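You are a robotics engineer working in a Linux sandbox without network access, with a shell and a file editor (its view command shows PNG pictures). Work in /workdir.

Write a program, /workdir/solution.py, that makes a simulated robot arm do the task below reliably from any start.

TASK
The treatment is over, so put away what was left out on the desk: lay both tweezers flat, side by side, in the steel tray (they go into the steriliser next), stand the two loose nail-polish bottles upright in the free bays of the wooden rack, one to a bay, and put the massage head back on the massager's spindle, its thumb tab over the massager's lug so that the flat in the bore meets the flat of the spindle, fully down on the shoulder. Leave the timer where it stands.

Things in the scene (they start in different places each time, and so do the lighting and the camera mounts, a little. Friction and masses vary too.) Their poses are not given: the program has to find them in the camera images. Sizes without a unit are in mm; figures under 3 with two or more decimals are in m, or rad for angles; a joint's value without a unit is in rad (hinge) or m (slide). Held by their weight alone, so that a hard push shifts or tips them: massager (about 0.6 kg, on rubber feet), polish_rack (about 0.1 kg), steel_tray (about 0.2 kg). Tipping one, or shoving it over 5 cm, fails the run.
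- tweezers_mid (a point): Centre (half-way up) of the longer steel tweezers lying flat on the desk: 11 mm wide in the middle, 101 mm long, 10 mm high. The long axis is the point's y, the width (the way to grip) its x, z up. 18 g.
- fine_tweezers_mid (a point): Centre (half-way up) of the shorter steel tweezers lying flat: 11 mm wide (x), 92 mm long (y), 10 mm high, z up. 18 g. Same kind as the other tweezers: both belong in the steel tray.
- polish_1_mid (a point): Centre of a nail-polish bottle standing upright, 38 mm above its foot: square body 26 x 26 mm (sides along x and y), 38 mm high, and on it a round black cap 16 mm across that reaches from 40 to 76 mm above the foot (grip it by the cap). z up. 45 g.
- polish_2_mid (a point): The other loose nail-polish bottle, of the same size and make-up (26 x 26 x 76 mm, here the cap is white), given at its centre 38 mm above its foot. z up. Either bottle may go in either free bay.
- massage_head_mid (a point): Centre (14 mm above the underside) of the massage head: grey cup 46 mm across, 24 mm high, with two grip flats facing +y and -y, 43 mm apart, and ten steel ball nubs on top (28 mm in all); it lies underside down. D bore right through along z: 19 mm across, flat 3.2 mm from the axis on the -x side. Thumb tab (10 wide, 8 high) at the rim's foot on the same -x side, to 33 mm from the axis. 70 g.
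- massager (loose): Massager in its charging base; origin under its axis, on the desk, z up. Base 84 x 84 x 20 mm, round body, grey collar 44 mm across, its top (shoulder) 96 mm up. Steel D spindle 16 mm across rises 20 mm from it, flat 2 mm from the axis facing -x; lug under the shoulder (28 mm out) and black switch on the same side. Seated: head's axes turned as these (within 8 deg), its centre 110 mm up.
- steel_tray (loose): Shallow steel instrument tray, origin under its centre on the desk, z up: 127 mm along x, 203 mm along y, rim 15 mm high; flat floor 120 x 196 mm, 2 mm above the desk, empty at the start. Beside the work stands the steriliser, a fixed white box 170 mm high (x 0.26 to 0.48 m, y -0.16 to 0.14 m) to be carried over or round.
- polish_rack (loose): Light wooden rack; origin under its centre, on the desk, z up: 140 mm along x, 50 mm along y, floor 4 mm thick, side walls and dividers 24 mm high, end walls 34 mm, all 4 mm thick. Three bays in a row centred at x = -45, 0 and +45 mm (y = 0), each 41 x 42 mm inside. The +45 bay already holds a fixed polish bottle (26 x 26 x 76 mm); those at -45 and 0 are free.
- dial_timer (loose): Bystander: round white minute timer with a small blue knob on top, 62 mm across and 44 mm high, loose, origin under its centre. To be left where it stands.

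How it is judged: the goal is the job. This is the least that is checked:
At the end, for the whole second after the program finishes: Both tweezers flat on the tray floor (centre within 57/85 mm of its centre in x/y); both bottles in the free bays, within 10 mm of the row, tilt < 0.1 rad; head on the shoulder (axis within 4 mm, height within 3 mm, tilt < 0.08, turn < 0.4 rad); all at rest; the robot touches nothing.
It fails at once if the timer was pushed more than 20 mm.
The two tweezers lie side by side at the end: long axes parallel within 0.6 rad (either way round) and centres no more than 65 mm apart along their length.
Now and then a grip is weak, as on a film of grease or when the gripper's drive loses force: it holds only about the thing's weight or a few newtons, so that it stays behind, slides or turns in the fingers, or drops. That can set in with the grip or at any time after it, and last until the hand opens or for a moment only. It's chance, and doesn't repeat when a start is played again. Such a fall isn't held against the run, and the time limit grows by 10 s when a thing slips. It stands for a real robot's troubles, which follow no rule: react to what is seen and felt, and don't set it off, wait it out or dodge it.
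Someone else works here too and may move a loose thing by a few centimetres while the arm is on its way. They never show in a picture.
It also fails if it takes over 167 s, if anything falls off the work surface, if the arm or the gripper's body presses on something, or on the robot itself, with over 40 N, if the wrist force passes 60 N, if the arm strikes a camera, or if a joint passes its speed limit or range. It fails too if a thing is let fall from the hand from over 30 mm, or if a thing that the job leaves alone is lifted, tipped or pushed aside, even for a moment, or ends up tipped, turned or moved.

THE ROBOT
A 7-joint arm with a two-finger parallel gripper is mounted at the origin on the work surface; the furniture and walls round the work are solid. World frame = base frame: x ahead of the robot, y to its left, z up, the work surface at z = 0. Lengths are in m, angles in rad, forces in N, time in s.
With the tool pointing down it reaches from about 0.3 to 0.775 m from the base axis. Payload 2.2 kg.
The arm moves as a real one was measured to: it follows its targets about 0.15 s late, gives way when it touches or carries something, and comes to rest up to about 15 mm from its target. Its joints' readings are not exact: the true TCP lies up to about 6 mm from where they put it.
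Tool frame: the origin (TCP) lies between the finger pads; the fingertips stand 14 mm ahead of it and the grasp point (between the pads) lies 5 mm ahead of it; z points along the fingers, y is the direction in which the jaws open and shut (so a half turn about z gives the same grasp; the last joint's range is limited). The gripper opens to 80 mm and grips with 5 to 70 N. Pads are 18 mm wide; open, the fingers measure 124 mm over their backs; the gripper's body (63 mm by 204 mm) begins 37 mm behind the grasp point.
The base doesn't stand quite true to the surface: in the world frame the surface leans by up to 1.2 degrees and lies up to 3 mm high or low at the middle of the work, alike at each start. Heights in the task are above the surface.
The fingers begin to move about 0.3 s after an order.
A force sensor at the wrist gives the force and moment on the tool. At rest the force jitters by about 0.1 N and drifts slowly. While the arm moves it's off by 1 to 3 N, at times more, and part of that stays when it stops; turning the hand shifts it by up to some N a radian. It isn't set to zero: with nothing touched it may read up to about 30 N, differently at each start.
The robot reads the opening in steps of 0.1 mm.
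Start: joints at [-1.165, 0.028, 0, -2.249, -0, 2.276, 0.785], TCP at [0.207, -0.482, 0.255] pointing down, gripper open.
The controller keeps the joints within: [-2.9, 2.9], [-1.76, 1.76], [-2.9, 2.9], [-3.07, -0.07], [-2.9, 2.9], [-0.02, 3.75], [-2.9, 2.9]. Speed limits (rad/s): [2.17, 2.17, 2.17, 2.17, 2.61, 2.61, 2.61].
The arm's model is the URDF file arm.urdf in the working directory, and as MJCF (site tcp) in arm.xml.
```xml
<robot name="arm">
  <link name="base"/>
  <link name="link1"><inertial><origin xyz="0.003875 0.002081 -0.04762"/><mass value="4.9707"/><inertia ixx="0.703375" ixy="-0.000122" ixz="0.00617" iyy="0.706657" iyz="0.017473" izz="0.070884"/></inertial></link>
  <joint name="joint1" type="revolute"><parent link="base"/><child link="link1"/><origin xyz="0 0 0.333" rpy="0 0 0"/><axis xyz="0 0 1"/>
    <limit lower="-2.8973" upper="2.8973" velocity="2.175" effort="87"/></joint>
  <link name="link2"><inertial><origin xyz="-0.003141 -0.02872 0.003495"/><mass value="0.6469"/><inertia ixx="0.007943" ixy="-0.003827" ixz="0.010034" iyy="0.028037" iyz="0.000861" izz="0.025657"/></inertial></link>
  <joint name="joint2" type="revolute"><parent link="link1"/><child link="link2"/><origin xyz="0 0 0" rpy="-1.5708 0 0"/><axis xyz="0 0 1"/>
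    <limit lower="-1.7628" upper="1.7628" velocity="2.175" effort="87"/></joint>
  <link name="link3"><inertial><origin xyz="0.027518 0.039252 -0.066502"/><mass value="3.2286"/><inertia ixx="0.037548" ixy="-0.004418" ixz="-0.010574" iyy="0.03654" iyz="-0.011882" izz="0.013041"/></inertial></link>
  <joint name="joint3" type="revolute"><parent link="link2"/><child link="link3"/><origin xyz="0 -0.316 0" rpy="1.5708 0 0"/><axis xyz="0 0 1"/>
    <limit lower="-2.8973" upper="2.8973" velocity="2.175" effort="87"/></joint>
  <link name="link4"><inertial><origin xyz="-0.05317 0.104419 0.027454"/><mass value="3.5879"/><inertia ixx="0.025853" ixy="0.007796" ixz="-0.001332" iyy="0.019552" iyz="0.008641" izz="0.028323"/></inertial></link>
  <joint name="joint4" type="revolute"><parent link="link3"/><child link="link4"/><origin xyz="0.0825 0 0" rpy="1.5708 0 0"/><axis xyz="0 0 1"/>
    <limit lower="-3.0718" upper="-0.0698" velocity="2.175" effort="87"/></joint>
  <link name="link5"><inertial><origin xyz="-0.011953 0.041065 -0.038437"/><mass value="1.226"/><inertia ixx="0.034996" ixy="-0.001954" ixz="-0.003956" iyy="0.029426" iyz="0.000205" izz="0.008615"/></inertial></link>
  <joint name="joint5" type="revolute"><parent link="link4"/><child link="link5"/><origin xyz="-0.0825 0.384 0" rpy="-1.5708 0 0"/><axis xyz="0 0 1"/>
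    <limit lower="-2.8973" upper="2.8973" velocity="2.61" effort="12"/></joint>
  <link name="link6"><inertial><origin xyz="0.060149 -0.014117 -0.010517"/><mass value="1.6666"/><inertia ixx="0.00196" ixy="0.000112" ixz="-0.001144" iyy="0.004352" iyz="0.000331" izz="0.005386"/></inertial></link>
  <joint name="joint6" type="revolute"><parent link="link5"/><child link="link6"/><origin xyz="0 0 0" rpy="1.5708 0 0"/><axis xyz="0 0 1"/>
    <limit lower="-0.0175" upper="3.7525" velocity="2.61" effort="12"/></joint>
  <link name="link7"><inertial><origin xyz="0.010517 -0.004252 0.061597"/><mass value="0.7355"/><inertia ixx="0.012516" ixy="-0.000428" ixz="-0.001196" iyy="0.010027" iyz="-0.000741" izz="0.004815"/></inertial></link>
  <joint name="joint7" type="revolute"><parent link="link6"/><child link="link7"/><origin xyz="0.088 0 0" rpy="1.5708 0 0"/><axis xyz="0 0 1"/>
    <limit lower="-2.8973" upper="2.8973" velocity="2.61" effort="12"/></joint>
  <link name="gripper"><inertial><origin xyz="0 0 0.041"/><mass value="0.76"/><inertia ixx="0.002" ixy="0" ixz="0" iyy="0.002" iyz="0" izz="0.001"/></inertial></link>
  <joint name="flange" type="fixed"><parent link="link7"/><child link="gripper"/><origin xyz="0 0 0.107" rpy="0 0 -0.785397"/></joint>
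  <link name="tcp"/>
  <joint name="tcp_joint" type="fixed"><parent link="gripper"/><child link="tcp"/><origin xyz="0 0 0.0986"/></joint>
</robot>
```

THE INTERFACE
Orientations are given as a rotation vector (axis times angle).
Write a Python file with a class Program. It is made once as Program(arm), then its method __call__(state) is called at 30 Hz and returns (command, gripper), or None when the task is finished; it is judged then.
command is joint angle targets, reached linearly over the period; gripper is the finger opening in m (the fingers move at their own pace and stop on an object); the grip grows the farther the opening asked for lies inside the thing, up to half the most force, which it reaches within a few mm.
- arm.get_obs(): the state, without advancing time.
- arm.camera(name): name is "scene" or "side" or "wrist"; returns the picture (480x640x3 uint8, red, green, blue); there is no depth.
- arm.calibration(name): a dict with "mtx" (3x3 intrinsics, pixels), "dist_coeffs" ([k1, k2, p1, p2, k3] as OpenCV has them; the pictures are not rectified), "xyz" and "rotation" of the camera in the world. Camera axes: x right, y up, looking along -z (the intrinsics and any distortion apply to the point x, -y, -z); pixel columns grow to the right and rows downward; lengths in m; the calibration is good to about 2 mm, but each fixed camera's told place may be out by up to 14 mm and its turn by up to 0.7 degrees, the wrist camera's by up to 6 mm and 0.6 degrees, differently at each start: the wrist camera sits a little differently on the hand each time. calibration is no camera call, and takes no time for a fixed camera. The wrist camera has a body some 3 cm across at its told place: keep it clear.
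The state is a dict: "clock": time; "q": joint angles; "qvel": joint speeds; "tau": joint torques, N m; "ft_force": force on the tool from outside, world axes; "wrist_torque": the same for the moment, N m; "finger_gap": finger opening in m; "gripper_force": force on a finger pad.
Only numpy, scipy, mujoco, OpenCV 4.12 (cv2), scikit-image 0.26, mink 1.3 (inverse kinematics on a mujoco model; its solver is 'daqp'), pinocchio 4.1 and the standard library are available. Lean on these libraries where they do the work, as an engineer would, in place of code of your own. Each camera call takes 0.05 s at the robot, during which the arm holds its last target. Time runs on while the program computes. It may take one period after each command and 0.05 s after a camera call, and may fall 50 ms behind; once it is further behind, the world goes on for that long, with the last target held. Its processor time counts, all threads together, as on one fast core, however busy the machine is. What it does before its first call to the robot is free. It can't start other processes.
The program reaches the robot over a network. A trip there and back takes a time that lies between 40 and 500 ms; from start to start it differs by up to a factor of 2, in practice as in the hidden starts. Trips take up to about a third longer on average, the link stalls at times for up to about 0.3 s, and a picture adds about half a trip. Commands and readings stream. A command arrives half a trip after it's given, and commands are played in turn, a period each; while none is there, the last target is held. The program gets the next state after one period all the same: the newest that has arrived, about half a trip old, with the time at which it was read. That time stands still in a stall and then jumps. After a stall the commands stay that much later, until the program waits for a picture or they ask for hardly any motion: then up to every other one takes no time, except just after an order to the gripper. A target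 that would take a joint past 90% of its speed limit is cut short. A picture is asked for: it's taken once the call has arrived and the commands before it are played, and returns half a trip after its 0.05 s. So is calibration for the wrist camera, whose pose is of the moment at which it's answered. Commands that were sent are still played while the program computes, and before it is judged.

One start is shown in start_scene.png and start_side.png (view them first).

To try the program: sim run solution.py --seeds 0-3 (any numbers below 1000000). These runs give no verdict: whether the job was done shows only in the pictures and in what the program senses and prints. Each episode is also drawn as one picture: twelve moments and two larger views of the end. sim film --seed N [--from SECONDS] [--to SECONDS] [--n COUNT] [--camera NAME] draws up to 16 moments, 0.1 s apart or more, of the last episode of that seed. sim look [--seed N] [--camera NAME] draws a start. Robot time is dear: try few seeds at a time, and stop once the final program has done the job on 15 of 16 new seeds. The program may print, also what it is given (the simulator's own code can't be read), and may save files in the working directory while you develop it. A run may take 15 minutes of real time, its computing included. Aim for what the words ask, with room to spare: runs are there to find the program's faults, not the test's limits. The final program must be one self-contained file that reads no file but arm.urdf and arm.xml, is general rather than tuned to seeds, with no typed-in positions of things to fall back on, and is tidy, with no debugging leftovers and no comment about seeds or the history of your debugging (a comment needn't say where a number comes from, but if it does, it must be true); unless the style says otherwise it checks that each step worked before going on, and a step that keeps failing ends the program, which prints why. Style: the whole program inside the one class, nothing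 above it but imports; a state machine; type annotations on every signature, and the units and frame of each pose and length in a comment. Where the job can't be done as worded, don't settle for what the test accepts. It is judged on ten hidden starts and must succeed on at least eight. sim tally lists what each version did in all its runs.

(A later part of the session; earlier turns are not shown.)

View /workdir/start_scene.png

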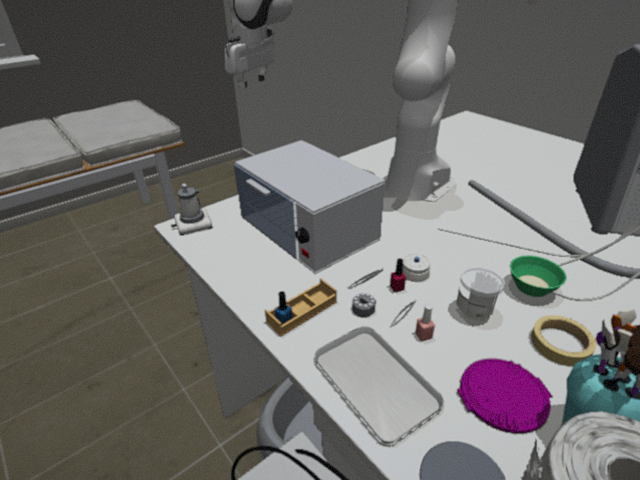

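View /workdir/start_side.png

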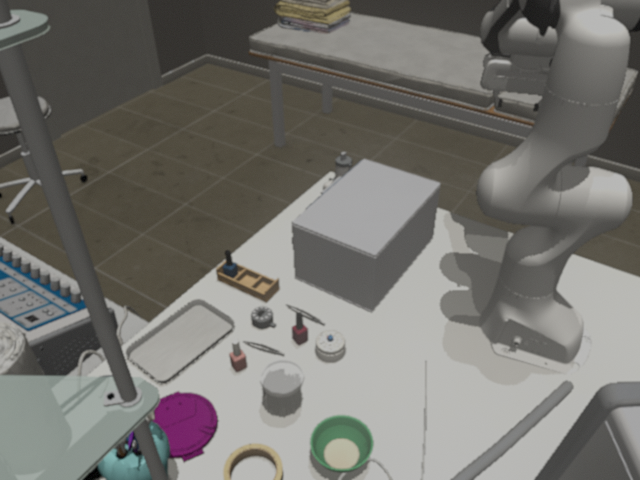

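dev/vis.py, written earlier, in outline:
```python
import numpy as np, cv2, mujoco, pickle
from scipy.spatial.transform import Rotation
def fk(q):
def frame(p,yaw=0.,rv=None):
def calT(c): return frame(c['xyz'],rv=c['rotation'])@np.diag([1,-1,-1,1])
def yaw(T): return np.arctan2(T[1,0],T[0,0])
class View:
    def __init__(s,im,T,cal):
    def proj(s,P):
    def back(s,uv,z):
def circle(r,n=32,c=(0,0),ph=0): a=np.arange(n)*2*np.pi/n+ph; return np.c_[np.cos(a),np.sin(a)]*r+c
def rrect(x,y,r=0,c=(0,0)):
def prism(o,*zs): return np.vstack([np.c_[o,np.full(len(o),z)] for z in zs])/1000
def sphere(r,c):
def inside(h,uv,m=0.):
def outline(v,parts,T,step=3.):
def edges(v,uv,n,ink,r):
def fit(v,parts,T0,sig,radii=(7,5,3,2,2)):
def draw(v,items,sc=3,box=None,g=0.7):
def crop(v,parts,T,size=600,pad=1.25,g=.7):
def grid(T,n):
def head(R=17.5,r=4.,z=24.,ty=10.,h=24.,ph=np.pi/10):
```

```bash
cd /workdir && cat > solution.py <<'E'
from collections import Counter
from collections.abc import Callable, Generator, Sequence
from operator import attrgetter, itemgetter
from types import SimpleNamespace
from typing import Any

import cv2
import mink
import mujoco
import numpy as np
from scipy.ndimage import uniform_filter1d
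from scipy.spatial.transform import Rotation


class Program:
    """Puts the polish bottles, the massage head and the tweezers away.

    A state machine: each state is a generator that yields once per control period and returns the
    name of the next state. A state whose check fails raises RuntimeError and is routed by RETRY.

    Units and frames: lengths are in m, angles in rad, forces in N, unless a comment says mm or px.
    The desk frame is the base frame, tilted and lifted so that the desk top is z = 0.
    A "pose" is a 4x4 matrix, in the desk frame unless said otherwise. A thing's own frame has its
    origin under its centre and z up; the tweezers' x is their long axis.
    A "stance" is (x, y, z, yaw, pitch) of the TCP in the desk frame. At yaw 0 and pitch 0 the tool
    points down, its x (the camera's side) is the desk's x; positive pitch leans the hand to that side.
    """

    Array = np.ndarray
    Steps = Generator[None, None, Any]
    Thing = SimpleNamespace  # kind, pose, done
    View = SimpleNamespace   # a wrist picture with the poses it was taken at
    Part = tuple[np.ndarray, str, int]  # convex points (m, thing's frame), ink, material

    # ---- Calibration of this arm at this desk, from wrist pictures, touches and joint torques ----
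    JOINT_OFFSET = np.array([0.0, 8.4, 3.3, 5.0, 20.8, -11.8, 8.4]) * 1e-3  # rad, true minus read
    DESK_ORIGIN = (0.0, 0.0, -0.01043)      # m, base frame
    DESK_LEAN = (-0.0013, -0.0156, 0.0)     # rotation vector, base frame
    JOINT_SPRING = np.array([40.0, 30.0, 50.0, 25.0, 35.0, 25.0, 10.0])   # N m / rad
    FLANGE_SPRING = np.array([750.0] * 3 + [15.0] * 3)                    # N / m, N m / rad
    FRICTION = np.array([0.73, 1.05, 0.66, 0.85, 0.78, 0.90, 0.49])       # N m
    TORQUE_BIAS = np.array([0.0, -0.5, 0.0, 0.0, 0.1, -0.1, 0.04])        # N m
    SAG = 2.0                                                             # N, down at the flange

    # ---- The workplace (m, desk frame) ----
    KEEP_OUT = (  # (x from, x to, y from, y to, top)
        (0.255, 0.480, -0.160, 0.138, 0.170),  # the steriliser
        (0.000, 0.322, 0.378, 0.600, 0.082),   # the cluttered side of the desk, in three steps
        (0.322, 0.475, 0.480, 0.600, 0.030),
        (0.000, 0.620, 0.600, 0.900, 0.300),
    )
    DESK_AREA = (0.20, 0.65, -0.30, 0.56)      # where things are looked for: x from, to, y from, to
    LANE_X = 0.555                             # things are carried round the steriliser along this x
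    SURVEY = ((0.51, -0.21, 0.25, 0.0, 0.0), (0.52, 0.31, 0.25, 0.0, 0.0), (0.40, 0.31, 0.21, 0.0, 0.0))  # stances

    # ---- The things and the hand (m) ----
    COUNT = {"tray": 1, "rack": 1, "massager": 1, "timer": 1, "bottle": 2, "head": 1, "tweezers": 2}
    HOME = {"bottle": "rack", "head": "massager", "tweezers": "tray"}  # in working order, tallest first
    WIDTH = {"bottle": 0.016, "head": 0.043, "tweezers": 0.011}        # between the pads
    HEIGHT = {"bottle": 0.076, "head": 0.028, "tweezers": 0.010}
    WEIGHT = {"bottle": 0.44, "head": 0.69, "tweezers": 0.18}          # N
    BAYS = (-0.045, 0.0)      # x in the rack's frame
    LANES = (0.018, -0.018)   # x of the two tweezers in the tray's frame
    RACK_FLOOR, TRAY_FLOOR, SHOULDER, SPINDLE_TOP = 0.004, 0.002, 0.096, 0.116  # above the desk
    TIP = 0.014               # fingertips ahead of the TCP
    RATE = 30                 # Hz
    MAX_TRIES = 4
    RETRY = {"survey": "survey", "approach": "search", "nudge": "search", "grasp": "back_off",
             "lift": "back_off", "carry": "carry", "place": "carry", "verify": "search", "search": "search"}

    def __init__(self, arm: Any) -> None:
        cv2.setNumThreads(1)
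        self.arm = arm
        self.desk = self.pose_of(self.DESK_ORIGIN, self.DESK_LEAN)  # desk frame in the base frame
        self.build_shapes()
        self.build_templates()

    # ================================ geometry ================================

    @staticmethod
    def pose_of(position: Sequence[float], turn: Sequence[float] | float = 0.0) -> Array:
        """Pose from a position (m) and a rotation vector or a yaw (rad)."""
        pose = np.eye(4)
        pose[:3, :3] = cv2.Rodrigues(np.array([0.0, 0.0, turn] if np.ndim(turn) == 0 else turn, float))[0]
        pose[:3, 3] = position
        return pose

    @staticmethod
    def yaw_of(pose: Array) -> float:
        """Heading (rad) of the pose's x axis."""
        return float(np.arctan2(pose[1, 0], pose[0, 0]))

    @staticmethod
    def apart(a: Array, b: Array) -> float:
        """Horizontal distance (m) between two poses."""
        return float(np.linalg.norm(a[:2, 3] - b[:2, 3]))

    @staticmethod
    def wrap(angle: float, period: float = 2 * np.pi) -> float:
        """The angle (rad) brought to within half a period of zero."""
        return (angle + period / 2) % period - period / 2

    @staticmethod
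    def placed(pose: Array, points: Array) -> Array:
        """Points (m) taken from the pose's own frame to the frame that the pose is given in."""
        return points @ pose[:3, :3].T + pose[:3, 3]

    @staticmethod
    def circle(radius: float, count: int = 32, phase: float = 0.0) -> Array:
        """Points round the origin, in the unit of the radius."""
        angle = phase + np.arange(count) * 2 * np.pi / count
        return radius * np.c_[np.cos(angle), np.sin(angle)]

    def oblong(self, length: float, width: float, corner: float = 0.1) -> Array:
        """Rounded rectangle round the origin, in the unit of its sizes."""
        arc = self.circle(corner, 20, np.pi / 20)
        return arc + np.sign(arc) * (length / 2 - corner, width / 2 - corner)

    @staticmethod
    def loft(*sections: tuple[Array, Sequence[float]]) -> Array:
        """Points (m) of a convex solid, from (outline, heights) sections in mm."""
        return np.vstack([np.c_[line, np.full(len(line), z)] for line, heights in sections for z in heights]) / 1000

    # ================================ what things look like ================================

    def build_shapes(self) -> None:
        """Each thing as convex parts (sizes in mm, thing's frame). The ink says how a part stands out:
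        'dark', 'light', 'warm' (redder), 'any', or 'none' for a part that only hides others."""
        loft, circle, oblong = self.loft, self.circle, self.oblong
        sphere = np.vstack([np.c_[circle(3.92 * np.cos(a), 16, a), np.full(16, 3.92 * np.sin(a))]
                            for a in np.linspace(-1.2, 1.4, 9)])
        cup, cup_top = (np.clip(circle(r, 48), (-r, 1.5 - r), (r, r - 1.5)) for r in (23.0, 20.0))
        bore, spindle, spindle_top = (np.maximum(circle(r), (-flat, -r)) for r, flat in ((9.5, 3.2), (7.9, 2), (6.2, 2)))
        along = np.linspace(-48, 48, 13)
        lens = np.vstack([np.c_[along, side * (5.5 - 4 * (along / 48) ** 2)] for side in (1, -1)])
        self.shapes: dict[str, list[Program.Part]] = {
            "bottle": [(loft((oblong(25.3, 25.3, 4), (3.4, 34.6)), (oblong(18.5, 18.5, 2), (0, 38))), "warm", 0),
                       (loft((circle(7.7), (40,)), (circle(6.2), (75.7,))), "any", 1)],
            "head": [(loft((cup, (0, 21)), (cup_top, (24,))), "dark", 0),
                     *[((sphere + (*xy, 23.9)) / 1000, "light", 1) for xy in circle(16.55, 10, np.pi / 10)],
                     (loft((oblong(12.7, 9.2, 1.5) - (26.35, 0), (0, 7))), "dark", 0),
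                     (loft((bore, (23.7,))), "any", 2)],
            "massager": [(loft((circle(21.95, 16), (88, 96))), "dark", 0),
                         (loft((circle(30.95, 16), (20, 29))), "dark", 1),
                         (loft((circle(20.9), (29,)), (circle(23.5), (88,))), "light", 2),
                         (loft((oblong(85, 85, 8.5), (7, 13))), "any", 3),
                         (loft((oblong(8.4, 7.6, 1) - (24.2, 0), (87, 93))), "dark", 0),
                         (loft((spindle, (96, 114.3)), (spindle_top, (116,))), "light", 4),
                         (loft((oblong(13.7, 7.6) + (48.85, 0), (7, 12))), "dark", 5)],
            "rack": [(loft((oblong(136, 49.5), (0, 24))), "warm", 0),
                     *[(loft((oblong(4, 48.5) + (x, 0), (0, 34))), "warm", 0) for x in (-67.8, 67.8)],
                     (loft((circle(18) + (45, 0), (20, 42))), "none", 1),
                     (loft((circle(9) + (45, 0), (40, 78))), "none", 1)],
            "tray": [(loft((oblong(127, 203, 18), (15,)), (oblong(121, 197, 18), (0,))), "any", 0)],
            "timer": [(loft((circle(31), (0, 33)), (circle(7), (44,))), "none", 0)],
            "tweezers": [(loft((lens, (0, 8))), "none", 0)],
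        }

    def pad_shape(self, gap: float) -> list[Part]:
        """The black finger pads (sizes in mm, tool frame) at an opening (m), without their inner faces."""
        parts = []
        for side in (1, -1):
            for xs, ys, zs, ink in (((8.56,), (0, 9.15), (-3.82, 13.57), "dark"),
                                    ((-8.56, 8.56), (0, 7.82), (-3.82,), "dark"),
                                    ((-11, 11), (-2, 2), (-6, 16), "none"),
                                    ((7.6, 9.6), (0, 12), (-3.82,), "none")):
                corners = [(x, side * (500 * gap + y), z) for x in xs for y in ys for z in zs]
                parts.append((np.array(corners) / 1000, ink, side))
        return parts

    def build_templates(self) -> None:
        """Top views for the coarse search: kind -> (height in m, m per px, yaws in rad, one image per yaw)."""
        self.templates = {}
        for kind, height, pixel, reach, parts, yaws in (
                ("head", 0.024, 0.0012, 0.027, 11, np.arange(3) * np.pi / 15),
                ("massager", 0.093, 0.0015, 0.028, 1, np.zeros(1)),
                ("rack", 0.020, 0.0030, 0.084, 1, np.arange(24) * np.pi / 24),
                ("tray", 0.013, 0.0035, 0.130, 1, np.arange(36) * np.pi / 36),
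                ("tweezers", 0.004, 0.0015, 0.066, 1, np.arange(36) * np.pi / 36)):
            half, images = round(reach / pixel), []
            for yaw in yaws:
                image = np.zeros((2 * half + 1,) * 2, np.float32)
                for points, ink, _ in self.shapes[kind][:parts]:
                    pixels = self.placed(self.pose_of((0, 0, 0), yaw), points)[:, :2] / pixel + half
                    hull = cv2.convexHull(np.round(pixels * 16).astype(np.int32))
                    cv2.fillConvexPoly(image, hull, -1.0 if ink in ("dark", "any") else 1.0 - (ink == "light"), shift=4)
                if kind == "tweezers":  # a filled lens in clean surroundings
                    ring = cv2.dilate(image, self.disc(0.012 / pixel)) - cv2.dilate(image, self.disc(0.005 / pixel))
                    images.append(image / image.sum() - 1.3 * ring / ring.sum())
                else:
                    slope = self.gradient(cv2.GaussianBlur(image, (0, 0), 0.8))
                    images.append(slope / np.linalg.norm(slope, axis=2).sum())
            self.templates[kind] = (height, pixel, yaws, images)

    # ================================ pictures ================================

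    @staticmethod
    def disc(radius: float) -> Array:
        """Round structuring element; radius in px."""
        return cv2.getStructuringElement(cv2.MORPH_ELLIPSE, (2 * round(radius) + 1,) * 2)

    @staticmethod
    def gradient(image: Array) -> Array:
        """Change per px along the columns and the rows."""
        return np.dstack([cv2.Sobel(image, -1, 1, 0, scale=0.125), cv2.Sobel(image, -1, 0, 1, scale=0.125)])

    def make_view(self, image: Array, tool: Array, gap: float) -> View:
        """Prepares a wrist picture taken at a tool pose and a finger opening (m)."""
        smooth = cv2.GaussianBlur(image.astype(np.float32), (0, 0), 0.8)
        red, green, blue = cv2.split(smooth)
        grey = (red + green + blue) / 3
        warmth = (2 * red - green - blue) / (3 * grey + 40)
        view = SimpleNamespace(tool=tool, camera=tool @ self.mount, smooth=smooth, tones=cv2.merge([grey, warmth]))
        fingers = [np.array([(x, side * (500 * gap + y), z) for x in (-9.5, 9.5) for y, z in section]) / 1000
                   for side in (1, -1)  # mm, tool frame
                   for section in (((-1, 14), (14, 14), (-1, -5), (15, -5)), ((8, -4), (15, -4), (14, -33), (27, -33)))]
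        view.fingers = [self.silhouette(view, self.placed(tool, points)) for points in fingers]
        view.hidden = view.fingers
        return view

    def project(self, view: View, points: Array) -> Array:
        """Pixels of points (m, desk frame)."""
        local = (points - view.camera[:3, 3]) @ view.camera[:3, :3]
        ray = local[..., :2] / np.maximum(local[..., 2:], 1e-3)
        bend = 1 + self.distortion[0] * np.minimum(np.sum(ray * ray, axis=-1, keepdims=True), 2.0)
        return ray * bend * self.lens[0, 0] + self.lens[:2, 2]

    def unproject(self, view: View, pixel: Sequence[float], height: float) -> Array:
        """The point (m, desk frame) at this height that is seen at the pixel."""
        ray = cv2.undistortPoints(np.array([[pixel]], float), self.lens, self.distortion).ravel()
        ray = view.camera[:3, :3] @ np.r_[ray, 1.0]
        return view.camera[:3, 3] + ray * (height - view.camera[2, 3]) / min(ray[2], -0.05)

    def silhouette(self, view: View, points: Array) -> Array:
        """Convex outline (px) of points (m, desk frame)."""
        return cv2.convexHull(np.clip(self.project(view, points), -3000, 3000).astype(np.float32))[:, 0]

    @staticmethod
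    def within(hull: Array, pixels: Array, margin: float) -> Array:
        """Which pixels lie inside a convex outline grown by a margin (px)."""
        side = np.roll(hull, -1, axis=0) - hull
        normal = side[:, ::-1] * (1, -1) / (np.hypot(*side.T)[:, None] + 1e-9)
        return (pixels @ normal.T - np.sum(normal * hull, axis=1)).max(axis=1) < margin

    def outline(self, view: View, parts: list[Part], pose: Array) -> tuple[Array, Array, Array, Array, float]:
        """Samples of a thing's visible edges: points (m, desk frame), pixels, outward image normals and
        inks, and the share of its edges that is neither hidden nor out of the picture."""
        hulls, samples, heights = [], [], []
        for index, (points, _, _) in enumerate(parts):
            points = self.placed(pose, points)
            pixels = self.project(view, points)
            corner = cv2.convexHull(pixels.astype(np.float32), returnPoints=False)[:, 0]
            corner = np.append(corner, corner[0])
            side = np.diff(pixels[corner], axis=0)
            length = np.hypot(*side.T) + 1e-9
            run = np.append(0.0, np.cumsum(length))
            at = np.arange(1.5, run[-1], max(3.0, run[-1] / 160))
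            k = np.searchsorted(run, at) - 1
            share = ((at - run[k]) / length[k])[:, None]
            samples.append(np.column_stack([points[corner[k]] * (1 - share) + points[corner[k + 1]] * share,
                                            side[k, ::-1] * (1, -1) / length[k, None], np.full(len(k), index)]))
            hulls.append(pixels[corner[:-1]])
            heights.append(points[:, 2].mean())
        samples = np.vstack(samples)
        pixels, owner = self.project(view, samples[:, :3]), samples[:, 5].astype(int)
        ink, material = (np.array([part[i] for part in parts])[owner] for i in (1, 2))
        height = np.array(heights)[owner]
        keep = ink != "none"
        for index, hull in enumerate(hulls):  # the camera is above, so higher parts hide lower ones
            beaten = keep & (owner != index) & ((height < heights[index] - 1e-4) | (material == parts[index][2]))
            keep[beaten] = ~self.within(hull, pixels[beaten], 1.5)
        total = max(keep.sum(), 1)
        keep &= np.all((pixels > 4) & (pixels < (635, 475)), axis=1)
        for hull in view.hidden:
            keep[keep] = ~self.within(hull, pixels[keep], 3.0)
        return samples[keep, :3], pixels[keep], samples[keep, 3:5], ink[keep], keep.sum() / total

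    @staticmethod
    def find_edges(view: View, pixels: Array, normals: Array, ink: Array, reach: int) -> tuple[Array, Array]:
        """Offset (px, along the normal) and strength (0 to 1) of the best edge within reach of each sample."""
        offset = np.arange(-reach - 2.0, reach + 3.0)
        where = (pixels[:, None] + offset[:, None] * normals[:, None]).astype(np.float32)
        profile = cv2.remap(view.tones, where, None, cv2.INTER_LINEAR, borderMode=cv2.BORDER_REPLICATE)
        rise, warming = np.moveaxis(profile[:, 2:] - profile[:, :-2], 2, 0)
        ink = ink[:, None]
        step = np.select([ink == "dark", ink == "light", ink == "warm"], [rise, -rise, -warming], np.abs(rise))
        contrast = np.where(ink == "warm", 1.2 * step, step / (profile[:, 1:-1, 0] + 15))
        before, here, after = step[:, :-2], step[:, 1:-1], step[:, 2:]
        strength = np.maximum((contrast[:, 1:-1] - 0.015) / 0.06, 0) * ((here > before) & (here >= after))
        exact = offset[2:-2] + 0.5 * (before - after) / np.minimum(before - 2 * here + after, -1e-9)
        merit = np.minimum(strength, 1 + 0.15 * strength) * np.exp(-(offset[2:-2] / reach) ** 2)
        best = np.arange(len(pixels)), merit.argmax(axis=1)
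        return np.where(strength[best] > 0, exact[best], 0.0), np.minimum(strength[best], 1.0)

    def fit(self, view: View, parts: list[Part], guess: Array, spread: Sequence[float],
            reaches: Sequence[int] = (7, 5, 3, 2)) -> SimpleNamespace:
        """Pulls a guessed pose onto the picture's edges. spread is how far the guess may be out along and
        about the desk's axes (m, rad). Gives the pose, the share of visible edges that match (score), the
        share that is visible (seen), and the matches net of misses (support)."""
        pose, moved, prior = guess.copy(), np.zeros(6), np.maximum(spread, 1e-6) ** -2.0
        for reach in reaches:
            points, pixels, normals, ink, seen = self.outline(view, parts, pose)
            if len(points) < 15:
                return SimpleNamespace(pose=guess, score=0.0, seen=0.0, support=-np.inf)
            offset, strength = self.find_edges(view, pixels, normals, ink, reach)
            local = (points - view.camera[:3, 3]) @ view.camera[:3, :3]
            pull = np.c_[normals, -np.sum(normals * local[:, :2], axis=1) / local[:, 2]]
            pull = pull * self.lens[0, 0] / local[:, 2:] @ view.camera[:3, :3].T  # px per m
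            jacobian = np.c_[pull, np.cross(points - pose[:3, 3], pull)]
            change = np.zeros(6)
            for scale in (0.6 * reach, 0.35 * reach, 0.25 * reach):
                weight = 0.3 * strength / (1 + ((offset - jacobian @ change) / scale) ** 2) ** 2
                change = np.linalg.solve(jacobian.T * weight @ jacobian + np.diag(prior),
                                         jacobian.T @ (weight * offset) - prior * moved)
            moved += change
            pose[:3, 3] += change[:3]
            pose[:3, :3] = cv2.Rodrigues(change[3:])[0] @ pose[:3, :3]
        match = strength * np.exp(-0.5 * ((offset - jacobian @ change) / 0.9) ** 2)
        return SimpleNamespace(pose=pose, score=match.mean(), seen=seen, support=np.sum(match - 0.3))

    def best_fit(self, view: View, parts: list[Part], guesses: Sequence[Array], spread: Sequence[float],
                 reaches: Sequence[int] = (7, 5, 3, 2)) -> SimpleNamespace:
        """The best supported fit from several guessed poses."""
        return max((self.fit(view, parts, guess, spread, reaches) for guess in guesses), key=attrgetter("support"))

    def calibrate_mount(self, image: Array, gap: float) -> None:
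        """Corrects the camera's told place on the hand by fitting the finger pads, whose place is known."""
        view = self.make_view(image, np.eye(4), gap)  # here the tool frame stands in for the desk frame
        view.hidden = []
        shifts = (-0.004, 0.0, 0.004)  # m, across the picture
        guesses = [self.pose_of(self.mount[:3, :3] @ (x, y, 0.0)) for x in shifts for y in shifts]
        pads = self.best_fit(view, self.pad_shape(gap), guesses, [0.005] * 3 + [0.005] * 3, (12, 9, 6, 4, 3, 2))
        if pads.score < 0.5:
            raise RuntimeError("the finger pads were not found in the wrist picture")
        self.mount = np.linalg.inv(pads.pose) @ self.mount

    # ================================ finding things ================================

    def top_view_peaks(self, view: View, kind: str, centre: Array, reach: float) -> list[tuple[float, Array]]:
        """The best (match, pose) pairs of a kind's top view within reach (m) of a centre (m, desk frame)."""
        height, pixel, yaws, templates = self.templates[kind]
        half = len(templates[0]) // 2
        low = np.maximum(centre[:2] - reach, self.DESK_AREA[0::2])
        high = np.maximum(np.minimum(centre[:2] + reach, self.DESK_AREA[1::2]), low + pixel)
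        xs, ys = (a + np.arange(-half, (b - a) / pixel + half + 1) * pixel for a, b in zip(low, high))
        where = self.project(view, np.stack(np.broadcast_arrays(xs, ys[:, None], height), axis=-1)).astype(np.float32)
        clear = np.ones((480, 640), np.uint8)
        for hull in view.hidden:
            cv2.fillConvexPoly(clear, np.round(hull).astype(np.int32), 0)
        clear = cv2.erode(cv2.remap(clear, where, None, cv2.INTER_NEAREST), self.disc(2))
        image = view.tones[..., 1] if kind == "rack" else np.log(view.tones[..., 0] + 15)
        grain = pixel * self.lens[0, 0] / (view.camera[2, 3] - height)  # picture px per top-view px
        if kind == "tweezers":  # thin dark lines, with the hollow between the blades filled in
            image = cv2.remap(cv2.GaussianBlur(image, (0, 0), 0.5), where, None, cv2.INTER_LINEAR,
                              borderMode=cv2.BORDER_REPLICATE)
            lines = cv2.morphologyEx(image, cv2.MORPH_BLACKHAT, self.disc(0.0075 / pixel))
            field = np.clip((lines - np.median(lines) - 0.02) / 0.04, 0, 1) * clear
            field = cv2.morphologyEx(field, cv2.MORPH_CLOSE, self.disc(0.0045 / pixel))
        else:
            image = cv2.remap(cv2.GaussianBlur(image, (0, 0), 0.5 * grain), where, None, cv2.INTER_LINEAR)
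            field = self.gradient(image)
            field *= (clear / np.sqrt(np.sum(field * field, axis=2) + 0.03 ** 2))[..., None]
        match = np.array([cv2.matchTemplate(field, template, cv2.TM_CCORR) for template in templates])
        best, peaks = match.max(axis=0), []
        for _ in range(3):
            _, value, _, (column, row) = cv2.minMaxLoc(best)
            position = (*(low + np.array([column, row]) * pixel), 0.0)
            peaks.append((value, self.pose_of(position, yaws[match[:, row, column].argmax()])))
            cv2.circle(best, (column, row), round(0.024 / pixel), -1.0, -1)
        return peaks

    def chroma(self, view: View) -> tuple[Array, Array]:
        """Log red/green and log green/blue of each pixel, relative to the white of the desk."""
        red, green, blue = cv2.split(cv2.log(cv2.GaussianBlur(view.smooth, (0, 0), 1.0) + 12))
        grey = view.tones[::8, ::8, 0]
        desk = grey >= np.percentile(grey, 60)
        return tuple(ratio - np.median(ratio[::8, ::8][desk]) for ratio in (red - green, green - blue))

    def blobs(self, view: View, mask: Array, height: float, sizes: tuple[float, float]) -> list[Array]:
        """Poses on the desk under the patches of a mask whose area (m^2) at this height (m) is in range."""
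        mask = cv2.morphologyEx(mask.astype(np.uint8), cv2.MORPH_OPEN, self.disc(2))
        _, _, stats, centres = cv2.connectedComponentsWithStats(cv2.morphologyEx(mask, cv2.MORPH_CLOSE, self.disc(3)))
        poses = []
        for area, centre in zip(stats[1:, cv2.CC_STAT_AREA], centres[1:]):
            point = self.unproject(view, centre, height)
            depth = (point - view.camera[:3, 3]) @ view.camera[:3, 2]
            on_desk = np.all((point[:2] > self.DESK_AREA[0::2]) & (point[:2] < self.DESK_AREA[1::2]))
            if on_desk and sizes[0] < area * (depth / self.lens[0, 0]) ** 2 < sizes[1]:
                poses.append(self.pose_of((*point[:2], 0.0)))
        return poses

    def detect(self, view: View, kind: str, centre: Array, reach: float) -> list[SimpleNamespace]:
        """All convincing sightings of a kind within reach (m) of a centre (m, desk frame), best first."""
        parts, sightings = self.shapes[kind], []
        flat = (0.01, 0.01, 0.001, 0.0, 0.0, 0.3)  # m, rad: how far a first guess may be out
        if kind == "bottle":
            redness, yellowness = self.chroma(view)
            mask = (redness > 0.17) & (yellowness < 0.45 * redness) & (yellowness > -0.65 * redness)
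            for spot in self.blobs(view, mask, 0.020, (200e-6, 2200e-6)):
                if np.linalg.norm(spot[:2, 3] - centre[:2]) < reach:
                    guesses = [spot @ self.pose_of((0, 0, 0), yaw) for yaw in (-0.5, 0.0, 0.5)]
                    sightings.append(self.best_fit(view, parts, guesses, flat, (10, 7, 4, 2)))
        elif kind == "timer":
            redness, yellowness = self.chroma(view)
            for spot in self.blobs(view, (redness < -0.15) & (yellowness < -0.17), 0.038, (50e-6, 330e-6)):
                round_it = self.project(view, self.placed(spot, self.loft((self.circle(17), (33,)))))
                ring = cv2.remap(view.tones, round_it[None].astype(np.float32), None, cv2.INTER_LINEAR)[0]
                score = np.mean((ring[:, 0] > 40) & (np.abs(ring[:, 1] - np.median(view.tones[::8, ::8, 1])) < 0.08))
                sightings.append(SimpleNamespace(pose=spot, score=score, seen=1.0))
        elif kind == "tweezers":
            for value, pose in self.top_view_peaks(view, kind, centre, reach):
                sightings.append(SimpleNamespace(pose=pose, score=value, seen=1.0))
        else:
            peaks = self.top_view_peaks(view, kind, centre, reach)
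            guesses = [pose for value, pose in peaks if value > max(0.15, 0.7 * peaks[0][0])]
            if guesses:
                sightings.append(self.refine(view, kind, guesses))
        least = {"bottle": 0.5, "timer": 0.7, "tweezers": 0.35, "head": 0.35, "massager": 0.35, "rack": 0.55, "tray": 0.45}
        return sorted((s for s in sightings if s.score > least[kind] and s.seen > 0.45),
                      key=attrgetter("score"), reverse=True)

    def refine(self, view: View, kind: str, guesses: list[Array]) -> SimpleNamespace:
        """Fits the best of the coarse poses and settles which way round the thing stands."""
        parts, spread = self.shapes[kind], (0.01, 0.01, 0.001, 0.0, 0.0, 0.15)  # m, rad
        if kind == "massager":
            found = self.best_fit(view, parts[:3], guesses, (*spread[:5], 0.0))
        else:
            found = self.best_fit(view, parts, guesses, spread, (7, 5, 3, 2) if kind == "head" else (12, 8, 5, 3, 2))
        if kind == "rack":  # its +x bay holds the blue bottle
            redness, _ = self.chroma(view)
            bays = np.array([self.loft((self.oblong(20, 20, 5) + (x, 0), (20, 36))) for x in (45, -45)])
            where = self.project(view, self.placed(found.pose, bays)).astype(np.float32)
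            taken, free = np.percentile(cv2.remap(redness, where, None, cv2.INTER_LINEAR), 25, axis=1)
            if min(taken, free) > -0.1:
                found.score = 0.0
            return self.fit(view, parts, found.pose @ self.pose_of((0, 0, 0), np.pi), spread) if free < taken else found
        if kind in ("head", "massager") and found.score > 0.2:
            steps, reaches = (10, (2,)) if kind == "head" else (20, (8, 3))
            turned = [found.pose @ self.pose_of((0, 0, 0), 2 * np.pi * i / steps) for i in range(steps)]
            found = self.fit(view, parts, self.best_fit(view, parts, turned, spread, reaches).pose, spread, (4, 2, 2))
        return found
E
cat > dev/t_det.py <<'E'
import sys,time; sys.path.insert(0,'dev'); sys.path.insert(0,'.')
import numpy as np,cv2,pickle
from vis import load,fk,grid,calT
from solution import Program
np.set_printoptions(precision=1,suppress=True,linewidth=200)
P3=pickle.load(open('dev/P3.pkl','rb'))
out=[]
for n,cal_i,idx in (('p2_11',(1,4,6),range(1,11)),('p1',(1,10,6),range(1,13))):
    d,S,X,cal=load(n); P=Program(None); P.lens=cal['mtx']; P.distortion=cal['dist_coeffs']; P.mount=X.copy()
    t=time.time(); P.calibrate_mount(np.mean([S[i]['im'] for i in cal_i],0),0.08); 
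    print(n,(P.mount-X)[:3,3]*1000,cv2.Rodrigues(P.mount[:3,:3]@X[:3,:3].T)[0].ravel()*1000,'BA',np.array([P3[n,'X',i] for i in range(6)]),time.time()-t)
    for i in idx:
        v=P.make_view(S[i]['im'],np.linalg.inv(P.desk)@fk(S[i]['st']['q']+P.JOINT_OFFSET),S[i]['st']['finger_gap']); im=S[i]['im'][...,::-1].copy()
        c=P.unproject(v,(320,220),0); print(n,i)
        for k in P.COUNT:
            t=time.time(); R=P.detect(v,k,c,.25); t=time.time()-t
            print(f'   {k} {t:.2f}s',*[f'{r.pose[:3,3]*1000} {P.yaw_of(r.pose):.2f} s={r.score:.2f}/{r.seen:.1f};' for r in R])
            for r in R:
                for p in P.shapes[k]: cv2.polylines(im,[np.round(P.silhouette(v,P.placed(r.pose,p[0]))).astype(np.int32)],True,(0,255,0),1)
        out.append(cv2.resize(im,(480,360),interpolation=cv2.INTER_AREA))
cv2.imwrite('dev/m.png',grid(out,4))
E
OMP_NUM_THREADS=1 python dev/t_det.py
```

View /workdir/dev/m.png

```text
p2_11 [ 5.8 -1.3  0.6] [ 2.9  0.  -2.5] BA [ 5.4 -0.3  0.4  8.3  3.   2.9] 0.22620701789855957
p2_11 1
   tray 0.18s [398.2 -61.4   0. ] 0.01 s=0.51/1.0;
   rack 0.15s [ 563.8 -234.6   -0.2] 0.01 s=0.98/1.0;
   massager 0.21s
   timer 0.01s
   bottle 0.01s
   head 0.16s
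   tweezers 0.11s [ 519.3 -264.     0. ] 0.17 s=0.57/1.0; [333.3 -12.    0. ] 1.57 s=0.55/1.0; [333.3 -48.    0. ] 1.57 s=0.53/1.0;
p2_11 2
   tray 0.17s [357.7 -97.8   0.6] 1.58 s=0.77/0.6;
   rack 0.14s [ 555.9 -234.2   -0.2] 0.01 s=0.72/0.8;
   massager 0.05s
   timer 0.01s
   bottle 0.01s
   head 0.13s
   tweezers 0.11s [ 520.7 -264.     0. ] 0.17 s=0.52/1.0; [ 483.2 -240.     0. ] 1.40 s=0.52/1.0; [ 609.2 -238.5    0. ] 1.57 s=0.50/1.0;
p2_11 3
   tray 0.15s
   rack 0.12s [ 563.7 -233.2   -0.4] 0.01 s=0.88/1.0;
   massager 0.05s
   timer 0.01s
   bottle 0.01s
   head 0.18s
   tweezers 0.10s [ 535.7 -255.     0. ] 0.00 s=0.66/1.0; [ 453.2 -121.5    0. ] 1.48 s=0.62/1.0; [ 561.2 -255.     0. ] 0.00 s=0.52/1.0;
p2_11 4
   tray 0.18s [545.5 406.3  -0.5] 3.04 s=0.75/1.0;
   rack 0.18s
   massager 0.20s [542.8 212.8  -0.4] -0.29 s=0.70/1.0;
   timer 0.01s [279.2 250.1   0. ] 0.00 s=1.00/1.0;
   bottle 0.07s [349.4 270.6  -0. ] 0.21 s=0.77/1.0; [446.2 267.4  -0. ] -0.33 s=0.73/1.0;
   head 0.16s [394.8 391.2  -0.1] -0.13 s=0.62/1.0;
   tweezers 0.13s [387.1 331.5   0. ] 0.17 s=0.99/1.0; [598.6 358.5   0. ] 1.48 s=0.84/1.0; [382.6 207.    0. ] 0.09 s=0.84/1.0;
p2_11 5
   tray 0.19s [544.1 394.7   0.9] 3.04 s=0.61/0.7;
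   rack 0.18s
   massager 0.22s [542.9 213.2  -0.9] -0.28 s=0.68/1.0;
   timer 0.01s
   bottle 0.07s [350.1 271.2  -0. ] 0.24 s=0.84/1.0; [446.7 268.1  -0.1] -0.32 s=0.73/1.0;
   head 0.20s [395.5 391.3  -0.1] 1.41 s=0.48/0.7;
   tweezers 0.13s [388.5 332.4   0. ] 0.17 s=0.99/1.0; [484.5 431.4   0. ] 1.48 s=0.87/1.0; [600.  365.4   0. ] 1.48 s=0.85/1.0;
p2_11 6
   tray 0.21s [360.5  71.9   0. ] 1.58 s=0.61/0.6;
   rack 0.17s
   massager 0.07s
   timer 0.01s [281.6 250.6   0. ] 0.00 s=1.00/1.0;
   bottle 0.05s [350.  271.4  -0. ] 0.26 s=0.78/1.0; [446.8 268.5  -0.1] -0.34 s=0.75/1.0;
   head 0.18s [395.4 391.9  -0.4] -0.13 s=0.66/1.0;
   tweezers 0.15s [387.5 332.    0. ] 0.26 s=0.99/1.0; [383. 206.   0.] 0.09 s=0.89/1.0; [488.  459.5   0. ] 1.40 s=0.81/1.0;
p2_11 7
   tray 0.23s
   rack 0.20s
   massager 0.24s [545.  213.5   0. ] -0.29 s=0.53/1.0;
   timer 0.01s [284.2 251.2   0. ] 0.00 s=1.00/1.0;
   bottle 0.05s [351.7 271.5  -0.1] 0.29 s=0.75/1.0; [448.7 268.8  -0. ] -0.34 s=0.75/1.0;
   head 0.19s [397.  392.5   0.1] -0.14 s=0.66/1.0;
   tweezers 0.14s [387.5 333.3   0. ] 0.17 s=0.97/1.0; [384.5 207.3   0. ] 0.09 s=0.89/1.0; [479.  391.8   0. ] 1.48 s=0.85/1.0;
p2_11 8
   tray 0.20s [535.4 411.8  -0.1] 3.03 s=0.55/0.8;
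   rack 0.19s
   massager 0.22s
   timer 0.01s [283.9 252.    0. ] 0.00 s=1.00/1.0;
   bottle 0.05s [447.9 270.4  -0.1] -0.32 s=0.84/1.0; [351.8 273.2  -0. ] 0.39 s=0.73/1.0;
   head 0.18s
   tweezers 0.13s [387.5 334.6   0. ] 0.26 s=0.99/1.0; [383.  208.6   0. ] 0.09 s=0.89/1.0; [534.5 306.1   0. ] 3.05 s=0.81/1.0;
p2_11 9
   tray 0.21s [531.9 396.3  -0. ] 3.04 s=0.55/0.6;
   rack 0.19s
   massager 0.07s
   timer 0.01s [281.8 250.7   0. ] 0.00 s=1.00/1.0;
   bottle 0.05s [446.5 269.7  -0.2] -0.34 s=0.85/1.0; [350. 273.  -0.] 0.39 s=0.72/1.0;
   head 0.18s
   tweezers 0.13s [387.5 333.5   0. ] 0.26 s=0.98/1.0; [381.5 207.5   0. ] 0.09 s=0.89/1.0; [480.5 431.    0. ] 1.48 s=0.87/1.0;
p2_11 10
   tray 0.21s
   rack 0.19s
   massager 0.07s
   timer 0.01s
   bottle 0.05s [350.5 272.2  -0.3] 0.29 s=0.80/1.0; [447.2 269.4  -0. ] -0.32 s=0.78/1.0;
   head 0.17s
   tweezers 0.13s [387.5 333.6   0. ] 0.26 s=0.98/1.0; [383.  207.6   0. ] 0.09 s=0.90/1.0; [273.5 468.6   0. ] 2.36 s=0.77/1.0;
p1 [ 3.9 -2.2  4.4] [-4.3  0.2  3.9] BA [ 3.6 -2.6  4.1 -8.7  2.5  3.4] 0.1279921531677246
p1 1
   tray 0.14s [361.1 -96.    0. ] 1.58 s=0.51/0.9;
   rack 0.16s
   massager 0.08s
   timer 0.01s
   bottle 0.01s
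   head 0.15s
   tweezers 0.14s [346.8  -6.    0. ] 1.57 s=0.65/1.0; [346.8 -34.5   0. ] 1.57 s=0.58/1.0; [ 558.3 -240.     0. ] 1.05 s=0.54/1.0;
p1 2
   tray 0.20s [358.1 -95.2  -0.5] 1.58 s=0.67/0.8;
   rack 0.17s
   massager 0.21s
   timer 0.01s
   bottle 0.01s
   head 0.12s
   tweezers 0.14s [ 539.4 -255.     0. ] 2.88 s=0.56/1.0; [ 563.4 -235.5    0. ] 0.52 s=0.52/1.0; [455.4 -58.5   0. ] 1.57 s=0.50/1.0;
p1 3
   tray 0.21s [361.6 -92.5   0. ] 1.58 s=0.66/0.7;
   rack 0.15s
   massager 0.22s [ 544.  -228.5   -0.6] 0.13 s=0.61/1.0;
   timer 0.01s
   bottle 0.01s
   head 0.13s
   tweezers 0.09s [ 455.3 -120.     0. ] 1.48 s=0.65/1.0; [ 512.3 -220.5    0. ] 2.09 s=0.61/1.0; [ 453.8 -144.     0. ] 1.48 s=0.58/1.0;
p1 4
   tray 0.15s [361.2 -96.    0. ] 1.58 s=0.50/0.9;
   rack 0.15s
   massager 0.05s
   timer 0.01s
   bottle 0.01s
   head 0.12s
   tweezers 0.10s [355.6 -40.5   0. ] 1.57 s=0.61/1.0; [355.6 -15.    0. ] 1.57 s=0.55/1.0; [ 556.6 -241.5    0. ] 0.96 s=0.53/1.0;
p1 5
   tray 0.21s [556.4 397.    0.2] 3.03 s=0.72/0.6;
   rack 0.17s [555.9 215.3  -0.4] -0.09 s=0.81/0.6;
   massager 0.06s
   timer 0.01s [283.2 256.2   0. ] 0.00 s=1.00/1.0;
   bottle 0.07s [443.  279.4  -0. ] -0.29 s=0.92/1.0; [404.  396.4   0. ] 0.39 s=0.70/1.0;
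   head 0.16s
   tweezers 0.12s [378.5 215.3   0. ] 0.17 s=0.98/1.0; [389.  330.8   0. ] 2.97 s=0.97/1.0; [536.  302.3   0. ] 3.05 s=0.87/1.0;
p1 6
   tray 0.18s
   rack 0.16s
   massager 0.23s
   timer 0.01s [283.8 255.8   0. ] 0.00 s=1.00/1.0;
   bottle 0.05s [443.3 279.    0. ] -0.29 s=0.94/1.0; [404.8 396.   -0.1] 0.21 s=0.76/1.0;
   head 0.17s [349.1 274.7  -0.3] 0.12 s=0.86/1.0;
   tweezers 0.10s [377.  214.5   0. ] 0.17 s=0.99/1.0; [387.5 331.5   0. ] 2.97 s=0.90/1.0; [395. 501.   0.] 2.88 s=0.82/1.0;
p1 7
   tray 0.18s
   rack 0.15s [555.8 213.1  -0.2] -0.10 s=0.69/0.9;
   massager 0.05s
   timer 0.01s [282.8 254.7   0. ] 0.00 s=1.00/1.0;
   bottle 0.05s [443.1 277.9  -0.1] -0.27 s=0.80/1.0; [404.6 394.7  -0.1] 0.18 s=0.79/1.0;
   head 0.15s [348.9 273.2  -0.3] 0.12 s=0.74/1.0;
   tweezers 0.12s [378.5 213.4   0. ] 0.17 s=1.00/1.0; [390.5 328.9   0. ] 2.97 s=0.96/1.0; [536.  301.9   0. ] 3.05 s=0.87/1.0;
p1 8
   tray 0.20s
   rack 0.19s
   massager 0.07s
   timer 0.01s [283.7 255.8   0. ] 0.00 s=1.00/1.0;
   bottle 0.05s [443.2 278.5   0.3] -0.30 s=0.79/1.0;
   head 0.16s [349.3 273.6  -0.2] 0.12 s=0.80/1.0;
   tweezers 0.12s [390.5 329.4   0. ] 2.97 s=0.96/1.0; [369.5 212.4   0. ] 0.17 s=0.87/1.0; [489.5 350.4   0. ] 1.48 s=0.81/1.0;
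p1 9
   tray 0.24s
   rack 0.21s
   massager 0.07s
   timer 0.01s [284.6 255.5   0. ] 0.00 s=1.00/1.0;
   bottle 0.05s [443.6 278.8   0.3] -0.29 s=0.93/1.0; [405.  395.6  -0.1] 0.18 s=0.83/0.8;
   head 0.16s [349.3 274.4  -0.5] 0.12 s=0.83/1.0;
   tweezers 0.12s [377.  213.5   0. ] 0.17 s=0.98/1.0; [389.  330.5   0. ] 2.97 s=0.93/1.0; [401. 218.   0.] 0.17 s=0.71/1.0;
p1 10
   tray 0.18s [556.5 399.2  -0.4] 3.03 s=0.75/1.0;
   rack 0.21s [555.5 214.   -1.9] -0.10 s=0.83/0.9;
   massager 0.08s
   timer 0.02s
   bottle 0.08s [443.8 279.4   0.2] -0.27 s=0.80/1.0; [404.9 395.8  -0. ] 0.05 s=0.79/1.0;
   head 0.21s
   tweezers 0.17s [387.3 330.7   0. ] 2.97 s=0.98/1.0; [376.8 215.2   0. ] 0.17 s=0.97/1.0; [550.8 300.7   0. ] 3.05 s=0.83/1.0;
p1 11
   tray 0.19s [556.4 393.8   0.2] 3.03 s=0.64/0.6;
   rack 0.17s [555.7 214.2  -1.3] -0.10 s=0.95/1.0;
   massager 0.06s
   timer 0.01s [282.1 256.    0. ] 0.00 s=0.94/1.0;
   bottle 0.07s [443.5 278.9  -0. ] -0.29 s=0.77/1.0;
   head 0.23s
   tweezers 0.13s [387.7 330.4   0. ] 2.97 s=0.99/1.0; [374.2 213.4   0. ] 0.17 s=0.96/1.0; [495.7 417.4   0. ] 1.48 s=0.90/1.0;
p1 12
   tray 0.21s [556.8 399.3  -0. ] 3.03 s=0.75/0.6;
   rack 0.19s [555.8 214.2  -1.7] -0.10 s=0.95/1.0;
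   massager 0.07s
   timer 0.01s [282.3 256.1   0. ] 0.00 s=0.94/1.0;
   bottle 0.07s [403.9 396.2  -0. ] 0.23 s=0.81/1.0; [443.4 278.9   0. ] -0.28 s=0.79/1.0;
   head 0.22s
   tweezers 0.13s [495.9 419.8   0. ] 1.48 s=0.91/1.0; [489.9 365.8   0. ] 1.48 s=0.86/1.0; [492.9 389.8   0. ] 1.48 s=0.85/1.0;
```

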